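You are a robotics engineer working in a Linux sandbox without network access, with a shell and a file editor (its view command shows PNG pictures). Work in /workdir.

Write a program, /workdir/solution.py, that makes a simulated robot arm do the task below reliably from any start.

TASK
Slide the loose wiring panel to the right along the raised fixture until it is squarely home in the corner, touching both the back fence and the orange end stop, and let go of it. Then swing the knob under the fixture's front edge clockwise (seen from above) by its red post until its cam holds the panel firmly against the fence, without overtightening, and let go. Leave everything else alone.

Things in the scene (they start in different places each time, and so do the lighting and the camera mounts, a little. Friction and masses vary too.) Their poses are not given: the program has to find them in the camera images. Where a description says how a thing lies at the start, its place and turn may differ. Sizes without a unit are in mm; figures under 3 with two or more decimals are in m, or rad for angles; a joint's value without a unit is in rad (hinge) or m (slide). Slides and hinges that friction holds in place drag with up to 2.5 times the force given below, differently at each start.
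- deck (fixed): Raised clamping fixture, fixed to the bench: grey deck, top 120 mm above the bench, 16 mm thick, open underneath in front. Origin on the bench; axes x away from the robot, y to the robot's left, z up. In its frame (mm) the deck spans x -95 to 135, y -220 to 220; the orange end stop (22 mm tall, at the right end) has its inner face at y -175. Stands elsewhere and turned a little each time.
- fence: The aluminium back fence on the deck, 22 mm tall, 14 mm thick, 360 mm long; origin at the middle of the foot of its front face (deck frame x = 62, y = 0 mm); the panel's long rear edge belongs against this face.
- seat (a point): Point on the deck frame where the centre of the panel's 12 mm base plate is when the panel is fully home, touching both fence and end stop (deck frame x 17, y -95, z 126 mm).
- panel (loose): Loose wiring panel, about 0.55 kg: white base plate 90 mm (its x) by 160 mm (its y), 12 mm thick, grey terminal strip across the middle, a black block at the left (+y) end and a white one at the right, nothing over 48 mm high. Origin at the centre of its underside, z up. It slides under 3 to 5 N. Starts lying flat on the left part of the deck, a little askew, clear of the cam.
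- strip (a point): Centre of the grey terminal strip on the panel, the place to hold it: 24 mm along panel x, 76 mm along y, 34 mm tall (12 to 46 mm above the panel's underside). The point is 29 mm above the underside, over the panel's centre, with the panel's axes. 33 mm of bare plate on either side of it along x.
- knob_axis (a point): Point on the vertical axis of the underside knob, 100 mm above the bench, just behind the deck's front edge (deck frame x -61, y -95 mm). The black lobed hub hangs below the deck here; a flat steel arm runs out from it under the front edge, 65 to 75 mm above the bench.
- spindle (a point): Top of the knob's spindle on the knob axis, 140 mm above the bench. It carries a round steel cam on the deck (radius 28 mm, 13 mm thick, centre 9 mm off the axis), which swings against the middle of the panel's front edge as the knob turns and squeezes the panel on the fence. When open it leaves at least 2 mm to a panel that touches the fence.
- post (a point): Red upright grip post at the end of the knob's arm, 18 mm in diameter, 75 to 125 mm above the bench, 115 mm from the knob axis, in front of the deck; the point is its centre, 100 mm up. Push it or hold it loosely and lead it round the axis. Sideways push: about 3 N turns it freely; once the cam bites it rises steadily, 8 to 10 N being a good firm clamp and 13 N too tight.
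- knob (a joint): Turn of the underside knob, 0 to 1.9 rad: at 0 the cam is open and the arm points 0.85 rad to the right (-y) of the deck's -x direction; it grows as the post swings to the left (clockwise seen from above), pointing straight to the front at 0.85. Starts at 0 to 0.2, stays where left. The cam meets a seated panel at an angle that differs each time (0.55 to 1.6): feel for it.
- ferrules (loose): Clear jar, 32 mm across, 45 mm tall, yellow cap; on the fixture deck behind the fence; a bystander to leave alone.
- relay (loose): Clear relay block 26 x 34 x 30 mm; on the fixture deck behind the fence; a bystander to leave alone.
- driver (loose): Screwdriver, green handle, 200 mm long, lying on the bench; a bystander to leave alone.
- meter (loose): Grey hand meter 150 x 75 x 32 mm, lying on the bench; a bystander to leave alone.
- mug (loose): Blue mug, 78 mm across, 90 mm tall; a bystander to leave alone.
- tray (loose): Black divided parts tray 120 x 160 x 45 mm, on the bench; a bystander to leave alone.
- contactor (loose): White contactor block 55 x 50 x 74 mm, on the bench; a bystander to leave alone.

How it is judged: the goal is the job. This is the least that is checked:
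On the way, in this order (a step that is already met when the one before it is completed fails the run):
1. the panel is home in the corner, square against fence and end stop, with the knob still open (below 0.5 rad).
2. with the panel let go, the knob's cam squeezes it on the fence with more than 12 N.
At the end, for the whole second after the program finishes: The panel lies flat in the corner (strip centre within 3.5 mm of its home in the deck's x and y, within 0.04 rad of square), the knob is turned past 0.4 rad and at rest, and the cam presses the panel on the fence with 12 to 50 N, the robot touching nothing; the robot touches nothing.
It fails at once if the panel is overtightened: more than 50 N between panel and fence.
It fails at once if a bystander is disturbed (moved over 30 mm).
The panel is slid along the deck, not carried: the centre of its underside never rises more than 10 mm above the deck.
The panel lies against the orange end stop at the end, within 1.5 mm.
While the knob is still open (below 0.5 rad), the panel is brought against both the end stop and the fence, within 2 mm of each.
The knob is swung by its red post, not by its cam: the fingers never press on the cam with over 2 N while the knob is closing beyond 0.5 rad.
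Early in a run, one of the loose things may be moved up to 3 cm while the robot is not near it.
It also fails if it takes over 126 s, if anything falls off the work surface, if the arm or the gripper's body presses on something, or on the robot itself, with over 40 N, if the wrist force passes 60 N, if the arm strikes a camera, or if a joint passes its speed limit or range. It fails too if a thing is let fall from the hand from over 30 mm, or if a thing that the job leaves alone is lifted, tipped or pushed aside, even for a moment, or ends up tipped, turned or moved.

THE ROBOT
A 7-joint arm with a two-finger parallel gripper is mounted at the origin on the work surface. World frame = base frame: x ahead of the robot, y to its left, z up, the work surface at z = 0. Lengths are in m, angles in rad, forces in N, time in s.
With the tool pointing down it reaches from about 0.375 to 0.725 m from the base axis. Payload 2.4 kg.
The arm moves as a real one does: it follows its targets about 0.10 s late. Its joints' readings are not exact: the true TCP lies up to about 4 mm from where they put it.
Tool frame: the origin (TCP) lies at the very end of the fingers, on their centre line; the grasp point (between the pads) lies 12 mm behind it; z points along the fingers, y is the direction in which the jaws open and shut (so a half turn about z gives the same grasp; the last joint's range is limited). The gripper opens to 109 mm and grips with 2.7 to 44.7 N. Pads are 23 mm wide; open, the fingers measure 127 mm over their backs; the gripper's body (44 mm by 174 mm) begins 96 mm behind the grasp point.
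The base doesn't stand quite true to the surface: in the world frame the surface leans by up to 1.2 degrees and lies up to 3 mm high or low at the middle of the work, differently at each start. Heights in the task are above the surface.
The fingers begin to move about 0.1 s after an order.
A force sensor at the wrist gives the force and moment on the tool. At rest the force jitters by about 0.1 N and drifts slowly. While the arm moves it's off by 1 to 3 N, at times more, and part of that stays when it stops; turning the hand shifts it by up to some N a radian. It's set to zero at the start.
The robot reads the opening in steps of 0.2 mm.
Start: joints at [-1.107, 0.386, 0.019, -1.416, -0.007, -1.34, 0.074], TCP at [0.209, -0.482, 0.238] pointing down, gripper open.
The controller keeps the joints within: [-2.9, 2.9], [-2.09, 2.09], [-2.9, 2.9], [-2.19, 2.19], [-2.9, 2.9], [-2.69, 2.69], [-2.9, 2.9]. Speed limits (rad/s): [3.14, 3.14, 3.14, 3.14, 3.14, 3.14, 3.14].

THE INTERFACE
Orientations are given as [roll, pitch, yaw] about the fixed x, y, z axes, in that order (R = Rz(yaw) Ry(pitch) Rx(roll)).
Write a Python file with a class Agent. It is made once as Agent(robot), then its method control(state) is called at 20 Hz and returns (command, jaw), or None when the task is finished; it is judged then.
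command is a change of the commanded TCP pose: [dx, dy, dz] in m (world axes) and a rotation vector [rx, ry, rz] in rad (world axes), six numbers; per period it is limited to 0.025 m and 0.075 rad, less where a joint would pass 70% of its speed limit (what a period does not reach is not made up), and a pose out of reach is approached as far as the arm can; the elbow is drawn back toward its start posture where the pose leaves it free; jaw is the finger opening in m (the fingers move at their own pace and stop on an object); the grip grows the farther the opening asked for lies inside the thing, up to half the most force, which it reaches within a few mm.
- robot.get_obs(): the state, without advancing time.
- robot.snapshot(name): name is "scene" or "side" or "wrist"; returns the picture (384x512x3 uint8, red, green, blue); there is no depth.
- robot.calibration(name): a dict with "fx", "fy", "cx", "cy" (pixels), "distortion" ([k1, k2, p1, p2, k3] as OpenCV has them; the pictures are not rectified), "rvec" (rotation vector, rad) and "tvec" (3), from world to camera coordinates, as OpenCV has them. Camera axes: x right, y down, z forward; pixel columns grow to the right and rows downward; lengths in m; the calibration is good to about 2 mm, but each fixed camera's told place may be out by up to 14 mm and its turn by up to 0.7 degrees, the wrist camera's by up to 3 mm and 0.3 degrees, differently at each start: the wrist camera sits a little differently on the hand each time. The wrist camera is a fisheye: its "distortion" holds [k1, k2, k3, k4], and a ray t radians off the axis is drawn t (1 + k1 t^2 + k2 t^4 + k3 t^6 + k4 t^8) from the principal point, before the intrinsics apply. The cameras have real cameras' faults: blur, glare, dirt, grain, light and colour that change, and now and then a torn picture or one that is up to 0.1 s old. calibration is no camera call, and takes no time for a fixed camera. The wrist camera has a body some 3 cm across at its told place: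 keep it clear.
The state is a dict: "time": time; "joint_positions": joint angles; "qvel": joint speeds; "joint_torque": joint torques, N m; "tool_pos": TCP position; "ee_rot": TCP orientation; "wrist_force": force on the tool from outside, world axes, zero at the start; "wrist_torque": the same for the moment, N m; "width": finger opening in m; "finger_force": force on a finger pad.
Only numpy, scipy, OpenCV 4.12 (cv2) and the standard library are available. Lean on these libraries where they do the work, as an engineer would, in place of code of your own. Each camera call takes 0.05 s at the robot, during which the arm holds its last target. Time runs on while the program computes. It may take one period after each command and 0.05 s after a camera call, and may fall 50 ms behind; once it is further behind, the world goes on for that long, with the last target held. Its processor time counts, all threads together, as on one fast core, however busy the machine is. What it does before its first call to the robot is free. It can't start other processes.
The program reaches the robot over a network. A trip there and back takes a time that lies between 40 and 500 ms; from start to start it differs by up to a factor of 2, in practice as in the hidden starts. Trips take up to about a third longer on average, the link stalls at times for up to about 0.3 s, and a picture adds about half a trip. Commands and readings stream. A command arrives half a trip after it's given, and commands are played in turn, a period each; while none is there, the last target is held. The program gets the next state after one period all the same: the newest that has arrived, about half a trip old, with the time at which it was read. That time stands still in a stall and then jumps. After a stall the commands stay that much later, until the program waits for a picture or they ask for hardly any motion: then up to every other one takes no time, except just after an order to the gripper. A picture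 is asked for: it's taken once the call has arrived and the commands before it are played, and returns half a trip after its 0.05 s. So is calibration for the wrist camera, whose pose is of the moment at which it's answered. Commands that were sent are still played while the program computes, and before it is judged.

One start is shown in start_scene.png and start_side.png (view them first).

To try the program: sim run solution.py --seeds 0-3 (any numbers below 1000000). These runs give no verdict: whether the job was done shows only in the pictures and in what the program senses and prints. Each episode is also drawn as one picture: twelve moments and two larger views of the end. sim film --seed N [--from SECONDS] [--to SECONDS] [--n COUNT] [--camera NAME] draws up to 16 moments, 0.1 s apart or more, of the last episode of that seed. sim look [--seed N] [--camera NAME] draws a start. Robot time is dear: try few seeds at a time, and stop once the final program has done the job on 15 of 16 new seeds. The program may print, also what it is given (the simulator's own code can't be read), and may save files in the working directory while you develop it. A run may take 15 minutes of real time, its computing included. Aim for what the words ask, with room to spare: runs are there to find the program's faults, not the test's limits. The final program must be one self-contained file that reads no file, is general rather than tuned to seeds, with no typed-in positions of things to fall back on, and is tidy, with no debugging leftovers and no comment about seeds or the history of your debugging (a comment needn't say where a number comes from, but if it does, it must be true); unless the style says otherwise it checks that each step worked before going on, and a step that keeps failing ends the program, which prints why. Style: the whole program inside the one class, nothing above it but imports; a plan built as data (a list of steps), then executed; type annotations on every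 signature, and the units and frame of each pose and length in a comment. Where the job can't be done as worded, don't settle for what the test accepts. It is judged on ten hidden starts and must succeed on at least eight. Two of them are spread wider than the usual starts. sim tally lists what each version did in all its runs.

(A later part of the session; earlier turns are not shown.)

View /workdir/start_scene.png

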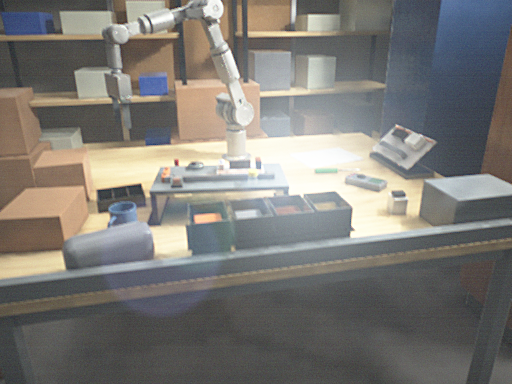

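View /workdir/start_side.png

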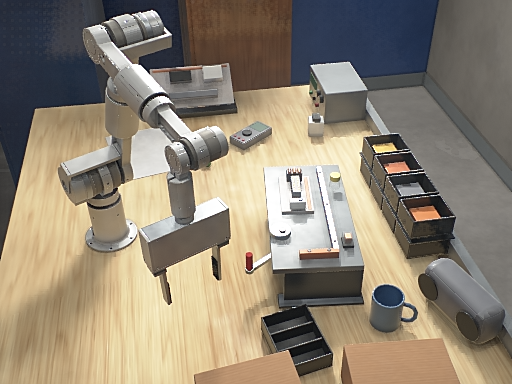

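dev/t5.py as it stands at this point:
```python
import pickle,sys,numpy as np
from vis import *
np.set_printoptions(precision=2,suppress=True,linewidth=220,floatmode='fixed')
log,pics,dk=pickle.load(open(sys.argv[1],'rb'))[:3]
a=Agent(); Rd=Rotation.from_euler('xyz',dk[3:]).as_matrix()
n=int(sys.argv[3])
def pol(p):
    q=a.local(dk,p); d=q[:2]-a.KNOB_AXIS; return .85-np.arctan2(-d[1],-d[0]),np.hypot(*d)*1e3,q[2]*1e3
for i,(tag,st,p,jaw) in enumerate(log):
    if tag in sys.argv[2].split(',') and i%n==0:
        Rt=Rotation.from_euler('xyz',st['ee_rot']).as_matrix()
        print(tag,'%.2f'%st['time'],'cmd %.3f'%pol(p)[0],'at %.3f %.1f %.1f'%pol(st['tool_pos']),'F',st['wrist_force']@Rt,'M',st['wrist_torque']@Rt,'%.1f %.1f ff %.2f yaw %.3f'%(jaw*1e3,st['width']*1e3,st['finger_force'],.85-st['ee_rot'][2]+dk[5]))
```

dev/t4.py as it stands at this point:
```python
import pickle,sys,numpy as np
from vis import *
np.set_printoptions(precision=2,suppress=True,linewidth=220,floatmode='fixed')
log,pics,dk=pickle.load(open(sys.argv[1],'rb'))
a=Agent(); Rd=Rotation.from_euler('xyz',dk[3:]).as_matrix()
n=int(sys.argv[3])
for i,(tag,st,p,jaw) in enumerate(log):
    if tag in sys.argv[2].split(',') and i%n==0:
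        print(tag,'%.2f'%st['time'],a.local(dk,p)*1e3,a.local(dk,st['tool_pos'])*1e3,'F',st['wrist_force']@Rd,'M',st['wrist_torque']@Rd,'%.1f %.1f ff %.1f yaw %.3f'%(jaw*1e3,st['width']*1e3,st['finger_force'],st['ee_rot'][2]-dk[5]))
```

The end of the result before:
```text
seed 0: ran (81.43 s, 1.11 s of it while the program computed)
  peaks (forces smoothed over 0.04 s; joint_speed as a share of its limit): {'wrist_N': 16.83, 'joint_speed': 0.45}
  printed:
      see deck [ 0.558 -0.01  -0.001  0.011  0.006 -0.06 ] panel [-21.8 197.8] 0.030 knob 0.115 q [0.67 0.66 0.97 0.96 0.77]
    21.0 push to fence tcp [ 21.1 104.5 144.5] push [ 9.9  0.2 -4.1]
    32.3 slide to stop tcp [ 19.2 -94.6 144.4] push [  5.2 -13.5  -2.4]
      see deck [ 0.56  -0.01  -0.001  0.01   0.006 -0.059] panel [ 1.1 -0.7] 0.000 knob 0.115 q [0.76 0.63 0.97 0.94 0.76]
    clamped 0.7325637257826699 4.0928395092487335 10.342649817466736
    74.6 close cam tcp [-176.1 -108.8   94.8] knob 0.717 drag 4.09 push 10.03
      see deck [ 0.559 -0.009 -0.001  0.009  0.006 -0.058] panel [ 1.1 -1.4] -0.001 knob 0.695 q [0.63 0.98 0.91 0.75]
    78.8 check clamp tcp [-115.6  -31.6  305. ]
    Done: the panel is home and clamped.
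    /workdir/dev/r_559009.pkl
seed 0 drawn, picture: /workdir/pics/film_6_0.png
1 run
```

```bash
cd /workdir; python3 dev/t5.py dev/r_559009.pkl close_cam,rev,again,release_post 5 | cut -c1-150; python3 dev/t4.py dev/r_559009.pkl push_to_fence,slide_to_stop,release_panel 8
```

View /workdir/pics/film_6_0.png

```text
close_cam 46.42 cmd 0.137 at 0.111 115.9 94.7 F [-5.93  0.01 -0.08] M [ 0.00 -0.22 -0.06] 21.0 20.9 ff 0.00 yaw 0.116
close_cam 46.70 cmd 0.167 at 0.111 115.9 94.7 F [-6.05 -0.25 -0.17] M [-0.01 -0.23 -0.05] 21.0 20.9 ff 0.00 yaw 0.109
close_cam 46.95 cmd 0.197 at 0.130 115.3 94.0 F [-5.50  1.98  1.80] M [-0.42 -0.16 -0.05] 21.0 21.1 ff 1.04 yaw 0.116
close_cam 47.20 cmd 0.227 at 0.153 116.0 94.8 F [-3.86  4.55  2.67] M [-0.83  0.20 -0.07] 21.0 21.1 ff 2.07 yaw 0.150
close_cam 47.43 cmd 0.257 at 0.190 116.1 94.8 F [-3.62  4.71  2.02] M [-0.85  0.18 -0.06] 21.0 21.1 ff 2.08 yaw 0.176
close_cam 47.70 cmd 0.287 at 0.226 116.0 94.8 F [-4.15  4.54  1.71] M [-0.86  0.15 -0.06] 21.0 21.1 ff 2.08 yaw 0.207
close_cam 47.92 cmd 0.317 at 0.252 116.0 94.8 F [-3.11  4.84  1.87] M [-0.86  0.19 -0.07] 21.0 21.1 ff 2.08 yaw 0.232
close_cam 48.19 cmd 0.347 at 0.284 115.9 94.7 F [-3.31  4.98  1.76] M [-0.86  0.23 -0.07] 21.0 21.1 ff 2.06 yaw 0.264
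close_cam 48.43 cmd 0.378 at 0.313 115.9 94.7 F [-2.98  4.98  1.66] M [-0.86  0.28 -0.06] 21.0 21.1 ff 2.05 yaw 0.293
close_cam 48.69 cmd 0.408 at 0.344 115.8 94.7 F [-2.77  5.30  1.04] M [-0.85  0.34 -0.07] 21.0 21.1 ff 2.05 yaw 0.324
close_cam 48.95 cmd 0.438 at 0.375 115.7 94.7 F [-2.17  5.31  1.27] M [-0.87  0.38 -0.07] 21.0 21.1 ff 2.04 yaw 0.355
close_cam 49.20 cmd 0.468 at 0.405 115.7 94.7 F [-2.38  4.48  1.06] M [-0.86  0.42 -0.07] 21.0 21.1 ff 2.03 yaw 0.386
close_cam 49.44 cmd 0.492 at 0.434 115.6 94.7 F [-1.98  5.38  0.64] M [-0.86  0.48 -0.06] 21.0 21.1 ff 2.02 yaw 0.415
close_cam 49.69 cmd 0.512 at 0.464 115.7 94.7 F [-2.13  5.23  0.50] M [-0.86  0.46 -0.07] 21.0 21.1 ff 2.03 yaw 0.445
close_cam 49.95 cmd 0.532 at 0.487 115.8 94.7 F [-1.84  4.70  0.89] M [-0.86  0.48 -0.07] 21.0 21.1 ff 2.01 yaw 0.469
close_cam 50.17 cmd 0.552 at 0.504 115.8 94.8 F [-1.73  5.02  0.86] M [-0.87  0.47 -0.07] 21.0 21.1 ff 2.01 yaw 0.487
close_cam 50.44 cmd 0.572 at 0.525 115.8 94.8 F [-1.47  5.07  0.89] M [-0.86  0.49 -0.07] 21.0 21.1 ff 2.01 yaw 0.508
close_cam 50.69 cmd 0.592 at 0.544 115.9 94.8 F [-1.38  4.91  0.94] M [-0.87  0.49 -0.07] 21.0 21.1 ff 2.01 yaw 0.528
close_cam 50.95 cmd 0.612 at 0.564 115.9 94.8 F [-1.63  5.11  1.01] M [-0.87  0.49 -0.07] 21.0 21.1 ff 2.01 yaw 0.549
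close_cam 51.20 cmd 0.632 at 0.577 115.9 94.8 F [-1.28  5.52  0.66] M [-0.87  0.49 -0.07] 21.0 21.1 ff 2.01 yaw 0.562
close_cam 51.43 cmd 0.652 at 0.595 115.9 94.8 F [-1.21  5.20  0.81] M [-0.86  0.47 -0.06] 21.0 21.1 ff 2.01 yaw 0.580
close_cam 51.70 cmd 0.672 at 0.615 115.9 94.8 F [-1.55  5.54  0.38] M [-0.87  0.50 -0.06] 21.0 21.1 ff 2.00 yaw 0.602
close_cam 51.92 cmd 0.692 at 0.633 116.0 94.8 F [-1.65  5.06  1.01] M [-0.86  0.51 -0.06] 21.0 21.1 ff 1.99 yaw 0.620
close_cam 52.19 cmd 0.712 at 0.653 116.0 94.8 F [-1.12  5.67  0.98] M [-0.92  0.53 -0.06] 21.0 21.1 ff 2.12 yaw 0.641
close_cam 52.44 cmd 0.731 at 0.668 115.9 94.8 F [-0.61  6.80  1.24] M [-1.08  0.59 -0.06] 21.0 21.1 ff 2.55 yaw 0.661
close_cam 52.70 cmd 0.745 at 0.683 115.8 94.8 F [-0.21  7.40  2.75] M [-1.26  0.68 -0.07] 21.0 21.1 ff 3.02 yaw 0.682
close_cam 52.95 cmd 0.754 at 0.689 116.6 95.0 F [0.08 7.51 2.06] M [-1.21  0.65 -0.05] 21.0 21.1 ff 2.86 yaw 0.706
close_cam 53.18 cmd 0.762 at 0.696 116.8 95.1 F [0.10 8.01 2.78] M [-1.41  0.70 -0.06] 21.0 21.1 ff 3.40 yaw 0.721
close_cam 53.43 cmd 0.770 at 0.703 116.7 95.1 F [0.11 8.56 2.98] M [-1.50  0.73 -0.06] 21.0 21.1 ff 3.65 yaw 0.731
close_cam 53.68 cmd 0.776 at 0.710 116.7 95.1 F [0.50 9.10 3.50] M [-1.57  0.76 -0.05] 21.0 21.1 ff 3.83 yaw 0.740
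close_cam 53.94 cmd 0.781 at 0.715 116.7 95.0 F [0.57 9.59 3.70] M [-1.65  0.77 -0.06] 21.0 21.1 ff 4.00 yaw 0.748
close_cam 54.20 cmd 0.786 at 0.720 116.6 95.0 F [0.65 9.87 3.73] M [-1.70  0.80 -0.05] 21.0 21.1 ff 4.16 yaw 0.755
close_cam 54.45 cmd 0.790 at 0.724 116.6 95.0 F [ 0.81 10.14  4.08] M [-1.78  0.81 -0.06] 21.0 21.1 ff 4.38 yaw 0.761
close_cam 54.70 cmd 0.793 at 0.727 116.6 95.0 F [ 0.90 10.60  4.35] M [-1.85  0.84 -0.06] 21.0 21.1 ff 4.53 yaw 0.766
close_cam 54.93 cmd 0.797 at 0.730 116.6 95.0 F [ 1.24 10.56  4.78] M [-1.86  0.87 -0.07] 21.0 21.1 ff 4.58 yaw 0.771
close_cam 55.17 cmd 0.800 at 0.733 116.6 95.0 F [ 1.18 10.68  5.00] M [-1.85  0.90 -0.06] 21.0 21.1 ff 4.55 yaw 0.775
close_cam 55.43 cmd 0.803 at 0.733 116.5 95.1 F [ 1.45 10.89  5.44] M [-1.89  0.96 -0.06] 21.0 21.1 ff 4.67 yaw 0.779
close_cam 55.68 cmd 0.806 at 0.735 116.5 95.1 F [ 1.54 10.56  5.31] M [-1.84  0.97 -0.06] 21.0 21.1 ff 4.52 yaw 0.782
close_cam 55.94 cmd 0.809 at 0.737 116.6 95.1 F [ 1.71 10.97  5.63] M [-1.92  0.99 -0.07] 21.0 21.1 ff 4.74 yaw 0.786
close_cam 56.20 cmd 0.812 at 0.739 116.6 95.1 F [ 1.65 11.08  5.60] M [-1.91  0.97 -0.06] 21.0 21.1 ff 4.71 yaw 0.789
close_cam 56.44 cmd 0.813 at 0.740 116.5 95.1 F [ 1.84 11.29  5.70] M [-1.99  1.02 -0.07] 21.0 21.1 ff 4.90 yaw 0.792
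close_cam 57.02 cmd 0.813 at 0.745 116.5 95.1 F [ 1.74 11.67  5.85] M [-2.09  1.00 -0.06] 21.0 21.1 ff 5.16 yaw 0.796
rev 57.27 cmd 0.803 at 0.745 116.5 95.1 F [ 1.71 11.90  5.83] M [-2.09  1.00 -0.06] 21.0 21.1 ff 5.18 yaw 0.796
rev 57.52 cmd 0.793 at 0.748 116.6 95.1 F [ 2.04 10.72  4.48] M [-1.86  0.96 -0.07] 21.0 21.1 ff 4.56 yaw 0.813
rev 57.77 cmd 0.783 at 0.747 116.7 95.1 F [1.38 9.31 2.91] M [-1.60  0.93 -0.06] 21.0 21.1 ff 3.88 yaw 0.812
rev 58.02 cmd 0.773 at 0.747 116.8 95.1 F [ 0.78  7.73 -0.70] M [-1.33  0.81 -0.05] 21.0 21.1 ff 3.13 yaw 0.802
rev 58.27 cmd 0.763 at 0.747 117.3 95.0 F [-0.65  6.22 -1.77] M [-1.07  0.61 -0.05] 21.0 21.1 ff 2.44 yaw 0.792
rev 58.52 cmd 0.753 at 0.747 117.9 94.8 F [-2.35  6.09 -3.58] M [-1.03  0.25 -0.03] 21.0 21.1 ff 2.29 yaw 0.781
rev 58.77 cmd 0.743 at 0.747 118.1 94.6 F [-4.45  6.28 -3.99] M [-1.09 -0.22  0.00] 21.0 21.1 ff 2.41 yaw 0.772
rev 59.02 cmd 0.733 at 0.746 118.2 94.6 F [-5.76  5.84 -2.41] M [-1.01 -0.42  0.01] 21.0 21.1 ff 2.24 yaw 0.759
rev 59.26 cmd 0.723 at 0.745 117.1 94.6 F [-6.10  4.15  0.07] M [-0.62 -0.56 -0.00] 21.0 21.1 ff 1.38 yaw 0.747
rev 59.52 cmd 0.713 at 0.743 114.8 94.7 F [-5.46  3.66 -0.51] M [-0.48 -0.44 -0.01] 21.0 21.1 ff 1.04 yaw 0.732
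rev 59.75 cmd 0.703 at 0.736 114.2 94.6 F [-3.94  1.24 -0.24] M [-0.05 -0.14 -0.02] 21.0 21.1 ff 0.00 yaw 0.727
rev 60.02 cmd 0.693 at 0.721 114.3 94.7 F [-3.98  1.22  0.26] M [-0.05 -0.15 -0.03] 21.0 20.9 ff 0.00 yaw 0.712
rev 60.27 cmd 0.683 at 0.705 114.7 94.6 F [-3.41 -0.71 -0.46] M [ 0.33 -0.01 -0.02] 21.0 21.1 ff 0.94 yaw 0.706
rev 60.51 cmd 0.673 at 0.698 114.7 94.6 F [-2.70 -2.98 -0.83] M [ 0.79  0.17 -0.02] 21.0 21.1 ff 2.06 yaw 0.696
rev 60.76 cmd 0.663 at 0.693 114.7 94.6 F [-1.93 -4.44 -0.89] M [ 1.14  0.31 -0.02] 21.0 21.1 ff 2.91 yaw 0.686
rev 61.00 cmd 0.653 at 0.688 114.6 94.6 F [-1.85 -5.01 -1.25] M [ 1.27  0.33 -0.01] 21.0 21.1 ff 3.22 yaw 0.676
rev 61.27 cmd 0.643 at 0.674 114.6 94.6 F [-1.76 -4.51 -0.91] M [ 1.15  0.34 -0.02] 21.0 21.1 ff 2.95 yaw 0.665
rev 61.52 cmd 0.633 at 0.662 114.7 94.7 F [-2.22 -4.28 -1.02] M [ 1.07  0.33 -0.02] 21.0 21.1 ff 2.73 yaw 0.655
rev 61.77 cmd 0.623 at 0.649 114.7 94.7 F [-2.10 -3.97 -0.83] M [ 0.99  0.30 -0.01] 21.0 21.1 ff 2.51 yaw 0.646
rev 62.02 cmd 0.613 at 0.637 114.7 94.7 F [-2.32 -3.41 -0.96] M [ 0.91  0.29 -0.02] 21.0 21.1 ff 2.31 yaw 0.636
rev 62.27 cmd 0.603 at 0.616 114.9 94.7 F [-2.53 -3.06 -1.14] M [ 0.80  0.24 -0.03] 21.0 21.1 ff 2.05 yaw 0.627
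rev 62.52 cmd 0.593 at 0.605 114.9 94.7 F [-1.63 -2.92 -0.66] M [ 0.77  0.40 -0.01] 21.0 21.1 ff 2.00 yaw 0.617
rev 62.77 cmd 0.583 at 0.596 115.1 94.7 F [-1.06 -2.64 -0.38] M [ 0.77  0.52 -0.01] 21.0 21.1 ff 2.00 yaw 0.607
rev 63.02 cmd 0.573 at 0.586 115.4 94.7 F [-1.38 -2.75 -0.46] M [ 0.77  0.53 -0.01] 21.0 21.1 ff 1.97 yaw 0.597
rev 63.27 cmd 0.563 at 0.576 115.5 94.7 F [-1.04 -2.57 -0.37] M [ 0.76  0.53 -0.01] 21.0 21.1 ff 1.97 yaw 0.587
rev 63.51 cmd 0.553 at 0.567 115.5 94.7 F [-1.15 -2.91 -0.54] M [ 0.76  0.54 -0.01] 21.0 21.1 ff 1.97 yaw 0.577
rev 63.77 cmd 0.543 at 0.557 115.6 94.7 F [-1.01 -2.73 -0.50] M [ 0.76  0.51 -0.01] 21.0 21.1 ff 1.97 yaw 0.567
rev 64.03 cmd 0.533 at 0.546 115.6 94.7 F [-1.43 -3.07 -0.96] M [ 0.77  0.51 -0.01] 21.0 21.1 ff 1.97 yaw 0.557
rev 64.27 cmd 0.523 at 0.537 115.6 94.7 F [-1.62 -3.08 -0.99] M [ 0.77  0.51 -0.01] 21.0 21.1 ff 1.97 yaw 0.547
rev 64.53 cmd 0.513 at 0.527 115.7 94.7 F [-1.41 -3.21 -1.00] M [ 0.78  0.51 -0.01] 21.0 21.1 ff 1.97 yaw 0.537
rev 64.78 cmd 0.503 at 0.517 115.8 94.7 F [-1.73 -3.13 -1.26] M [ 0.78  0.48 -0.02] 21.0 21.1 ff 1.98 yaw 0.527
rev 65.03 cmd 0.493 at 0.507 115.8 94.7 F [-1.82 -3.01 -1.21] M [ 0.77  0.45 -0.02] 21.0 21.1 ff 1.98 yaw 0.517
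rev 65.25 cmd 0.483 at 0.498 115.8 94.7 F [-1.98 -2.72 -1.32] M [ 0.78  0.43 -0.02] 21.0 21.1 ff 1.98 yaw 0.508
rev 65.53 cmd 0.473 at 0.487 115.8 94.7 F [-1.70 -2.73 -1.60] M [ 0.79  0.41 -0.02] 21.0 21.1 ff 1.99 yaw 0.497
rev 65.74 cmd 0.463 at 0.478 115.8 94.7 F [-2.18 -2.84 -1.53] M [ 0.79  0.38 -0.02] 21.0 21.1 ff 1.99 yaw 0.488
rev 66.03 cmd 0.453 at 0.471 115.8 94.6 F [-2.10 -2.84 -1.18] M [ 0.78  0.39 -0.02] 21.0 21.1 ff 1.99 yaw 0.479
rev 66.28 cmd 0.443 at 0.461 115.9 94.7 F [-2.43 -3.00 -1.51] M [ 0.79  0.41 -0.02] 21.0 21.1 ff 1.99 yaw 0.470
rev 66.51 cmd 0.433 at 0.452 115.9 94.7 F [-2.18 -2.82 -1.20] M [ 0.79  0.42 -0.02] 21.0 21.1 ff 1.98 yaw 0.460
rev 66.77 cmd 0.423 at 0.442 115.9 94.7 F [-2.07 -3.03 -1.32] M [ 0.78  0.42 -0.02] 21.0 21.1 ff 1.98 yaw 0.450
rev 67.03 cmd 0.413 at 0.432 115.9 94.7 F [-1.98 -3.08 -1.15] M [ 0.78  0.43 -0.01] 21.0 21.1 ff 1.98 yaw 0.440
rev 67.24 cmd 0.413 at 0.423 115.9 94.7 F [-1.93 -3.02 -1.40] M [ 0.79  0.45 -0.02] 21.0 21.1 ff 1.98 yaw 0.431
again 67.86 cmd 0.425 at 0.408 115.9 94.6 F [-2.94 -3.42 -1.98] M [ 0.80  0.27 -0.02] 21.0 21.1 ff 2.01 yaw 0.416
again 68.11 cmd 0.455 at 0.408 116.0 94.6 F [-2.83 -3.18 -1.85] M [ 0.80  0.30 -0.03] 21.0 21.1 ff 2.01 yaw 0.417
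again 68.36 cmd 0.483 at 0.407 116.0 94.4 F [-4.76 -0.14 -0.59] M [ 0.18 -0.11 -0.04] 21.0 21.1 ff 0.51 yaw 0.407
again 68.58 cmd 0.503 at 0.430 115.8 94.3 F [-4.96  1.25  0.06] M [-0.04 -0.18 -0.04] 21.0 20.9 ff 0.00 yaw 0.432
again 68.86 cmd 0.523 at 0.447 116.6 94.9 F [-4.35  4.60  1.64] M [-0.87 -0.07 -0.04] 21.0 21.1 ff 2.10 yaw 0.462
again 69.10 cmd 0.543 at 0.481 116.7 95.0 F [-4.50  5.13  0.85] M [-0.90 -0.07 -0.03] 21.0 21.1 ff 2.11 yaw 0.483
again 69.35 cmd 0.563 at 0.511 116.7 94.9 F [-6.10  5.26 -0.88] M [-0.94 -0.33 -0.01] 21.0 21.1 ff 2.17 yaw 0.501
again 69.61 cmd 0.583 at 0.536 116.7 94.9 F [-7.05  5.60 -3.15] M [-0.98 -0.59 -0.01] 21.0 21.1 ff 2.21 yaw 0.521
again 69.83 cmd 0.603 at 0.555 116.5 94.8 F [-6.98  5.72 -3.04] M [-0.98 -0.61 -0.01] 21.0 21.1 ff 2.20 yaw 0.538
again 70.08 cmd 0.623 at 0.575 116.5 94.8 F [-6.60  5.46 -3.11] M [-0.98 -0.60 -0.01] 21.0 21.1 ff 2.20 yaw 0.558
again 70.36 cmd 0.643 at 0.597 116.4 94.8 F [-7.07  5.51 -3.33] M [-0.99 -0.59  0.00] 21.0 21.1 ff 2.20 yaw 0.580
again 70.58 cmd 0.663 at 0.616 116.3 94.7 F [-6.53  5.50 -3.27] M [-0.98 -0.60 -0.00] 21.0 21.1 ff 2.20 yaw 0.598
again 70.86 cmd 0.683 at 0.638 116.2 94.7 F [-6.50  5.86 -3.07] M [-0.99 -0.58  0.00] 21.0 21.1 ff 2.20 yaw 0.620
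again 71.10 cmd 0.703 at 0.656 116.2 94.7 F [-6.43  6.10 -2.93] M [-1.09 -0.57 -0.01] 21.0 21.1 ff 2.46 yaw 0.639
again 71.36 cmd 0.718 at 0.672 116.1 94.7 F [-5.96  6.53 -2.19] M [-1.28 -0.51  0.00] 21.0 21.1 ff 2.93 yaw 0.660
again 71.60 cmd 0.727 at 0.686 116.0 94.7 F [-5.95  8.19 -1.74] M [-1.45 -0.44  0.00] 21.0 21.1 ff 3.39 yaw 0.679
again 71.84 cmd 0.734 at 0.696 116.0 94.7 F [-5.32  9.06 -0.79] M [-1.61 -0.38 -0.01] 21.0 21.1 ff 3.74 yaw 0.693
again 72.11 cmd 0.740 at 0.703 116.0 94.7 F [-5.01  9.39 -0.47] M [-1.68 -0.34 -0.00] 21.0 21.1 ff 3.96 yaw 0.703
again 72.36 cmd 0.744 at 0.707 115.9 94.7 F [-5.08 10.26  0.20] M [-1.75 -0.31 -0.00] 21.0 21.1 ff 4.15 yaw 0.710
again 72.59 cmd 0.749 at 0.711 115.9 94.7 F [-5.00 10.27  0.10] M [-1.82 -0.29 -0.01] 21.0 21.1 ff 4.34 yaw 0.715
again 72.85 cmd 0.752 at 0.715 115.9 94.7 F [-4.71 10.20  0.01] M [-1.86 -0.27 -0.01] 21.0 21.1 ff 4.44 yaw 0.720
again 73.11 cmd 0.756 at 0.718 115.9 94.7 F [-4.63 10.53  0.30] M [-1.92 -0.27 -0.01] 21.0 21.1 ff 4.59 yaw 0.724
again 73.36 cmd 0.759 at 0.721 115.9 94.7 F [-4.75 10.75  0.47] M [-1.92 -0.25 -0.01] 21.0 21.1 ff 4.57 yaw 0.728
again 73.60 cmd 0.762 at 0.723 115.8 94.7 F [-4.48 11.15  0.49] M [-2.01 -0.24 -0.01] 21.0 21.1 ff 4.80 yaw 0.731
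again 73.86 cmd 0.764 at 0.726 115.8 94.7 F [-4.42 11.04  0.74] M [-2.03 -0.24 -0.00] 21.0 21.1 ff 4.85 yaw 0.735
again 74.11 cmd 0.764 at 0.728 115.8 94.7 F [-4.46 11.19  0.58] M [-2.04 -0.23 -0.01] 21.0 21.1 ff 4.89 yaw 0.738
release_post 74.74 cmd 0.745 at 0.729 115.8 94.7 F [-4.33 11.56  0.76] M [-2.09 -0.19 -0.01] 24.2 21.1 ff 5.02 yaw 0.740
release_post 75.00 cmd 0.714 at 0.729 115.8 94.7 F [-4.27 11.54  0.88] M [-2.09 -0.18 -0.00] 29.6 21.1 ff 5.01 yaw 0.740
release_post 75.25 cmd 0.684 at 0.744 115.9 94.5 F [-4.23  3.86 -2.49] M [-0.63 -0.10 -0.02] 34.9 24.7 ff 1.34 yaw 0.738
release_post 75.49 cmd 0.678 at 0.749 115.6 94.4 F [-4.10  1.52 -0.40] M [-0.06 -0.16 -0.03] 36.0 29.7 ff 0.00 yaw 0.734
release_post 76.06 cmd 0.678 at 0.674 116.6 94.5 F [-4.15  1.36 -0.45] M [-0.05 -0.15 -0.03] 36.0 36.0 ff 0.00 yaw 0.737
release_post 76.32 cmd 0.679 at 0.671 116.7 94.5 F [-4.34  1.18 -0.32] M [-0.05 -0.15 -0.03] 36.0 36.0 ff 0.00 yaw 0.738
release_post 76.57 cmd 0.681 at 0.671 117.2 95.3 F [-4.16  1.38  0.35] M [-0.05 -0.14 -0.03] 36.0 36.0 ff 0.00 yaw 0.739
release_post 76.81 cmd 0.684 at 0.668 117.2 111.6 F [-4.31  1.58 -0.68] M [-0.06 -0.15 -0.03] 36.0 36.0 ff 0.00 yaw 0.740
release_post 77.04 cmd 0.687 at 0.669 117.1 140.0 F [-3.33  0.63  0.54] M [-0.06 -0.15 -0.03] 36.0 36.0 ff 0.00 yaw 0.740
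release_post 77.31 cmd 0.688 at 0.668 117.6 176.1 F [-5.51  1.92 -0.91] M [-0.06 -0.15 -0.03] 36.0 36.0 ff 0.00 yaw 0.741
push_to_fence 15.32 [ -2.61 102.82 145.14] [ -3.45 103.13 144.44] F [ 3.19 -0.68 -3.62] M [-0.01 -0.62  0.00] 14.0 23.9 ff 22.3 yaw -1.541
push_to_fence 15.72 [  1.39 102.99 144.85] [ -4.15 103.51 144.50] F [ 2.50  0.82 -3.54] M [ 0.18 -0.39  0.12] 14.0 23.9 ff 22.3 yaw -1.567
push_to_fence 16.11 [  5.39 103.07 144.34] [  0.26 103.03 145.07] F [ 1.81 -0.77 -6.55] M [-0.05 -0.11 -0.00] 14.0 23.9 ff 22.3 yaw -1.574
push_to_fence 16.50 [  9.39 103.06 143.87] [  3.02 103.30 144.61] F [-0.89 -0.50 -3.39] M [-0.02  0.34  0.00] 14.0 23.9 ff 22.3 yaw -1.574
push_to_fence 16.92 [ 11.05 103.06 143.81] [  7.51 103.30 144.45] F [-3.91 -0.88  2.06] M [-0.08  0.84 -0.01] 14.0 23.9 ff 22.3 yaw -1.573
push_to_fence 17.31 [ 12.31 102.96 144.03] [  9.79 103.36 144.45] F [-4.54 -0.87  2.58] M [-0.08  0.90 -0.01] 14.0 23.9 ff 22.4 yaw -1.572
push_to_fence 17.72 [ 13.60 102.94 144.18] [ 11.27 103.37 144.46] F [-4.21 -0.38  1.56] M [-0.06  0.81 -0.02] 14.0 23.9 ff 22.3 yaw -1.572
push_to_fence 18.09 [ 14.98 102.95 144.28] [ 12.56 103.37 144.46] F [-3.70 -0.72  1.52] M [-0.06  0.77 -0.02] 14.0 23.9 ff 22.3 yaw -1.572
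push_to_fence 18.49 [ 16.40 102.93 144.38] [ 13.99 103.36 144.47] F [-3.42 -0.69  1.40] M [-0.06  0.77 -0.01] 14.0 23.9 ff 22.3 yaw -1.572
push_to_fence 18.92 [ 17.84 102.95 144.48] [ 15.56 103.36 144.47] F [-3.43 -0.54  1.23] M [-0.06  0.77 -0.01] 14.0 23.9 ff 22.3 yaw -1.572
push_to_fence 19.29 [ 19.26 102.94 144.57] [ 16.98 103.36 144.48] F [-3.61 -0.79  1.16] M [-0.05  0.77 -0.00] 14.0 23.9 ff 22.3 yaw -1.572
push_to_fence 19.69 [ 20.68 102.97 144.66] [ 18.48 103.37 144.48] F [-3.33 -0.61  1.28] M [-0.06  0.77 -0.01] 14.0 23.9 ff 22.3 yaw -1.572
push_to_fence 20.12 [ 22.11 102.97 144.76] [ 20.04 103.35 144.49] F [-3.52 -0.57  1.43] M [-0.05  0.77 -0.02] 14.0 23.9 ff 22.3 yaw -1.572
push_to_fence 20.48 [ 23.35 102.97 144.91] [ 20.51 103.35 144.52] F [-5.45 -0.73  2.45] M [-0.06  1.08 -0.01] 14.0 23.9 ff 22.4 yaw -1.572
push_to_fence 20.91 [ 24.07 102.89 145.18] [ 20.56 103.34 144.65] F [-7.94 -0.86  4.05] M [-0.10  1.57 -0.00] 14.0 23.9 ff 22.4 yaw -1.572
slide_to_stop 21.32 [ 23.04 102.78 145.52] [ 20.60 103.34 144.76] F [-9.34 -0.77  4.12] M [-0.10  1.86 -0.00] 14.0 23.9 ff 22.4 yaw -1.572
slide_to_stop 21.71 [ 21.69 102.69 145.87] [ 20.60 103.34 144.77] F [-9.34 -0.90  4.29] M [-0.10  1.88 -0.00] 14.0 23.9 ff 22.4 yaw -1.572
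slide_to_stop 22.10 [ 20.38 102.64 146.28] [ 20.57 103.34 144.70] F [-8.73 -0.57  5.93] M [-0.02  1.70  0.00] 14.0 23.9 ff 22.4 yaw -1.572
slide_to_stop 22.52 [ 19.50 102.81 146.61] [ 20.54 103.34 144.65] F [-5.72  0.20  3.04] M [0.05 1.19 0.01] 14.0 23.9 ff 22.4 yaw -1.572
slide_to_stop 22.88 [ 19.12  95.37 146.73] [ 20.53 103.35 144.61] F [-3.68  0.32  0.82] M [0.09 0.83 0.00] 14.0 23.9 ff 22.3 yaw -1.572
slide_to_stop 23.32 [ 19.33  85.37 146.52] [ 20.05  98.36 144.62] F [ 1.32 -0.19 -6.73] M [ 0.01 -0.03 -0.00] 14.0 23.9 ff 22.3 yaw -1.567
slide_to_stop 23.70 [ 20.10  75.37 145.95] [ 19.97  87.73 146.15] F [ 0.90 -0.51 -6.47] M [-0.02 -0.05  0.00] 14.0 23.9 ff 22.3 yaw -1.573
slide_to_stop 24.06 [ 20.91  65.37 145.38] [ 19.90  78.94 145.86] F [ 1.30 -0.37 -7.21] M [-0.02 -0.05  0.01] 14.0 23.9 ff 22.3 yaw -1.572
slide_to_stop 24.51 [ 21.67  55.37 144.80] [ 20.16  70.26 145.42] F [ 1.25 -0.91 -6.57] M [-0.04 -0.04 -0.01] 14.0 23.9 ff 22.3 yaw -1.572
slide_to_stop 24.92 [ 22.34  45.37 144.24] [ 20.11  61.91 144.70] F [ 0.09  0.49 -6.42] M [ 0.16  0.24 -0.00] 14.0 23.9 ff 22.3 yaw -1.572
slide_to_stop 25.29 [ 22.37  35.37 143.92] [ 20.04  56.08 144.76] F [-3.52  5.08 -1.94] M [ 0.94  0.92 -0.08] 14.0 23.9 ff 22.3 yaw -1.572
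slide_to_stop 25.70 [ 21.92  25.37 143.83] [ 19.94  48.35 144.70] F [-5.55  6.99  0.16] M [ 1.30  1.20 -0.12] 14.0 23.9 ff 22.3 yaw -1.570
slide_to_stop 26.12 [ 21.34  15.37 143.85] [ 19.80  39.06 144.63] F [-5.15  7.32  0.66] M [ 1.38  1.20 -0.13] 14.0 23.9 ff 22.3 yaw -1.569
slide_to_stop 26.52 [ 20.83   5.37 143.84] [ 19.64  29.14 144.59] F [-4.96  7.55  0.12] M [ 1.28  1.09 -0.13] 14.0 23.9 ff 22.3 yaw -1.569
slide_to_stop 26.88 [ 20.42  -4.63 143.79] [ 19.53  18.80 144.52] F [-4.35  6.39 -0.63] M [ 1.13  0.93 -0.11] 14.0 23.9 ff 22.3 yaw -1.569
slide_to_stop 27.32 [ 20.19 -14.63 143.69] [ 19.41   7.01 144.46] F [-3.06  5.83 -1.40] M [ 1.04  0.80 -0.08] 14.0 23.9 ff 22.3 yaw -1.570
slide_to_stop 27.72 [ 20.06 -24.63 143.57] [ 19.29  -3.35 144.42] F [-3.07  5.58 -1.37] M [ 1.02  0.73 -0.07] 14.0 23.9 ff 22.3 yaw -1.570
slide_to_stop 28.10 [ 19.96 -34.63 143.47] [ 19.18 -12.71 144.39] F [-2.82  5.63 -0.56] M [ 1.07  0.75 -0.08] 14.0 23.9 ff 22.3 yaw -1.569
slide_to_stop 28.42 [ 19.76 -44.62 143.41] [ 19.08 -20.40 144.38] F [-3.86  5.89 -0.05] M [ 1.10  0.78 -0.08] 14.0 23.9 ff 22.3 yaw -1.569
slide_to_stop 28.92 [ 19.70 -54.62 143.21] [ 19.03 -35.14 144.37] F [-1.82  2.68 -4.27] M [ 0.61  0.57 -0.01] 14.0 23.9 ff 22.3 yaw -1.571
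slide_to_stop 29.32 [ 19.85 -64.62 142.80] [ 18.87 -47.01 144.27] F [-2.71  4.46 -2.05] M [ 1.08  0.68 -0.00] 14.0 23.9 ff 22.3 yaw -1.571
slide_to_stop 29.72 [ 19.85 -74.62 142.72] [ 18.76 -55.45 144.20] F [-2.79  6.49  0.79] M [1.43 0.70 0.00] 14.0 23.9 ff 22.3 yaw -1.571
slide_to_stop 30.12 [ 19.57 -84.62 142.91] [ 18.67 -63.24 144.17] F [-4.34  8.41  3.59] M [ 1.73  0.98 -0.03] 14.0 23.9 ff 22.3 yaw -1.571
slide_to_stop 30.49 [ 19.17 -94.62 143.15] [ 18.56 -72.44 144.16] F [-4.23  8.84  3.13] M [ 1.70  0.96 -0.03] 14.0 23.9 ff 22.3 yaw -1.571
slide_to_stop 30.91 [ 18.89 -99.22 143.32] [ 18.44 -83.78 144.15] F [-3.26  6.73  1.70] M [1.41 0.78 0.01] 14.0 23.9 ff 22.3 yaw -1.571
slide_to_stop 31.32 [  18.91 -102.60  143.36] [ 18.32 -94.63 144.14] F [-1.56  5.13 -0.11] M [1.13 0.58 0.01] 14.0 23.9 ff 22.3 yaw -1.571
slide_to_stop 31.72 [  19.11 -105.77  143.33] [ 18.31 -95.74 144.14] F [-1.81  8.36  0.15] M [ 1.62  0.60 -0.01] 14.0 23.9 ff 22.3 yaw -1.571
slide_to_stop 32.10 [  19.13 -107.72  143.40] [ 18.30 -95.77 144.13] F [-3.33 11.57  1.64] M [ 2.22  0.77 -0.11] 14.0 23.9 ff 22.3 yaw -1.571
release_panel 32.51 [  18.65 -105.47  143.59] [ 18.29 -95.81 144.12] F [-4.44 14.16  2.94] M [ 2.71  0.95 -0.17] 14.0 23.9 ff 22.4 yaw -1.570
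release_panel 32.91 [  17.96 -100.88  143.85] [ 18.28 -95.83 144.12] F [-4.74 14.58  3.41] M [ 2.84  1.01 -0.18] 14.0 23.9 ff 22.4 yaw -1.570
release_panel 33.32 [ 17.21 -96.95 144.12] [ 18.28 -95.82 144.10] F [-4.96  9.99  5.06] M [2.10 0.99 0.01] 14.0 23.9 ff 22.4 yaw -1.571
release_panel 33.71 [ 16.68 -95.00 144.43] [ 18.30 -95.83 144.12] F [-2.44  5.49  2.66] M [1.41 0.65 0.00] 14.0 23.9 ff 22.3 yaw -1.571
release_panel 34.11 [ 16.65 -94.74 144.47] [ 18.31 -95.91 144.12] F [ 1.16  3.07 -0.26] M [0.94 0.06 0.00] 32.2 23.9 ff 22.3 yaw -1.572
release_panel 34.51 [ 16.65 -94.74 144.47] [ 17.24 -96.99 144.64] F [ 1.46 -0.36  0.33] M [-0.02 -0.05  0.00] 54.0 26.1 ff 0.0 yaw -1.572
release_panel 35.24 [ 16.63 -94.71 147.29] [ 16.65 -94.58 144.55] F [ 1.48 -0.73  0.26] M [-0.03 -0.05 -0.01] 54.0 54.1 ff 0.0 yaw -1.572
release_panel 35.63 [ 16.33 -94.28 193.43] [ 16.05 -94.29 144.46] F [ 1.77 -0.68  0.01] M [-0.03 -0.05 -0.00] 54.0 54.1 ff 0.0 yaw -1.572
```

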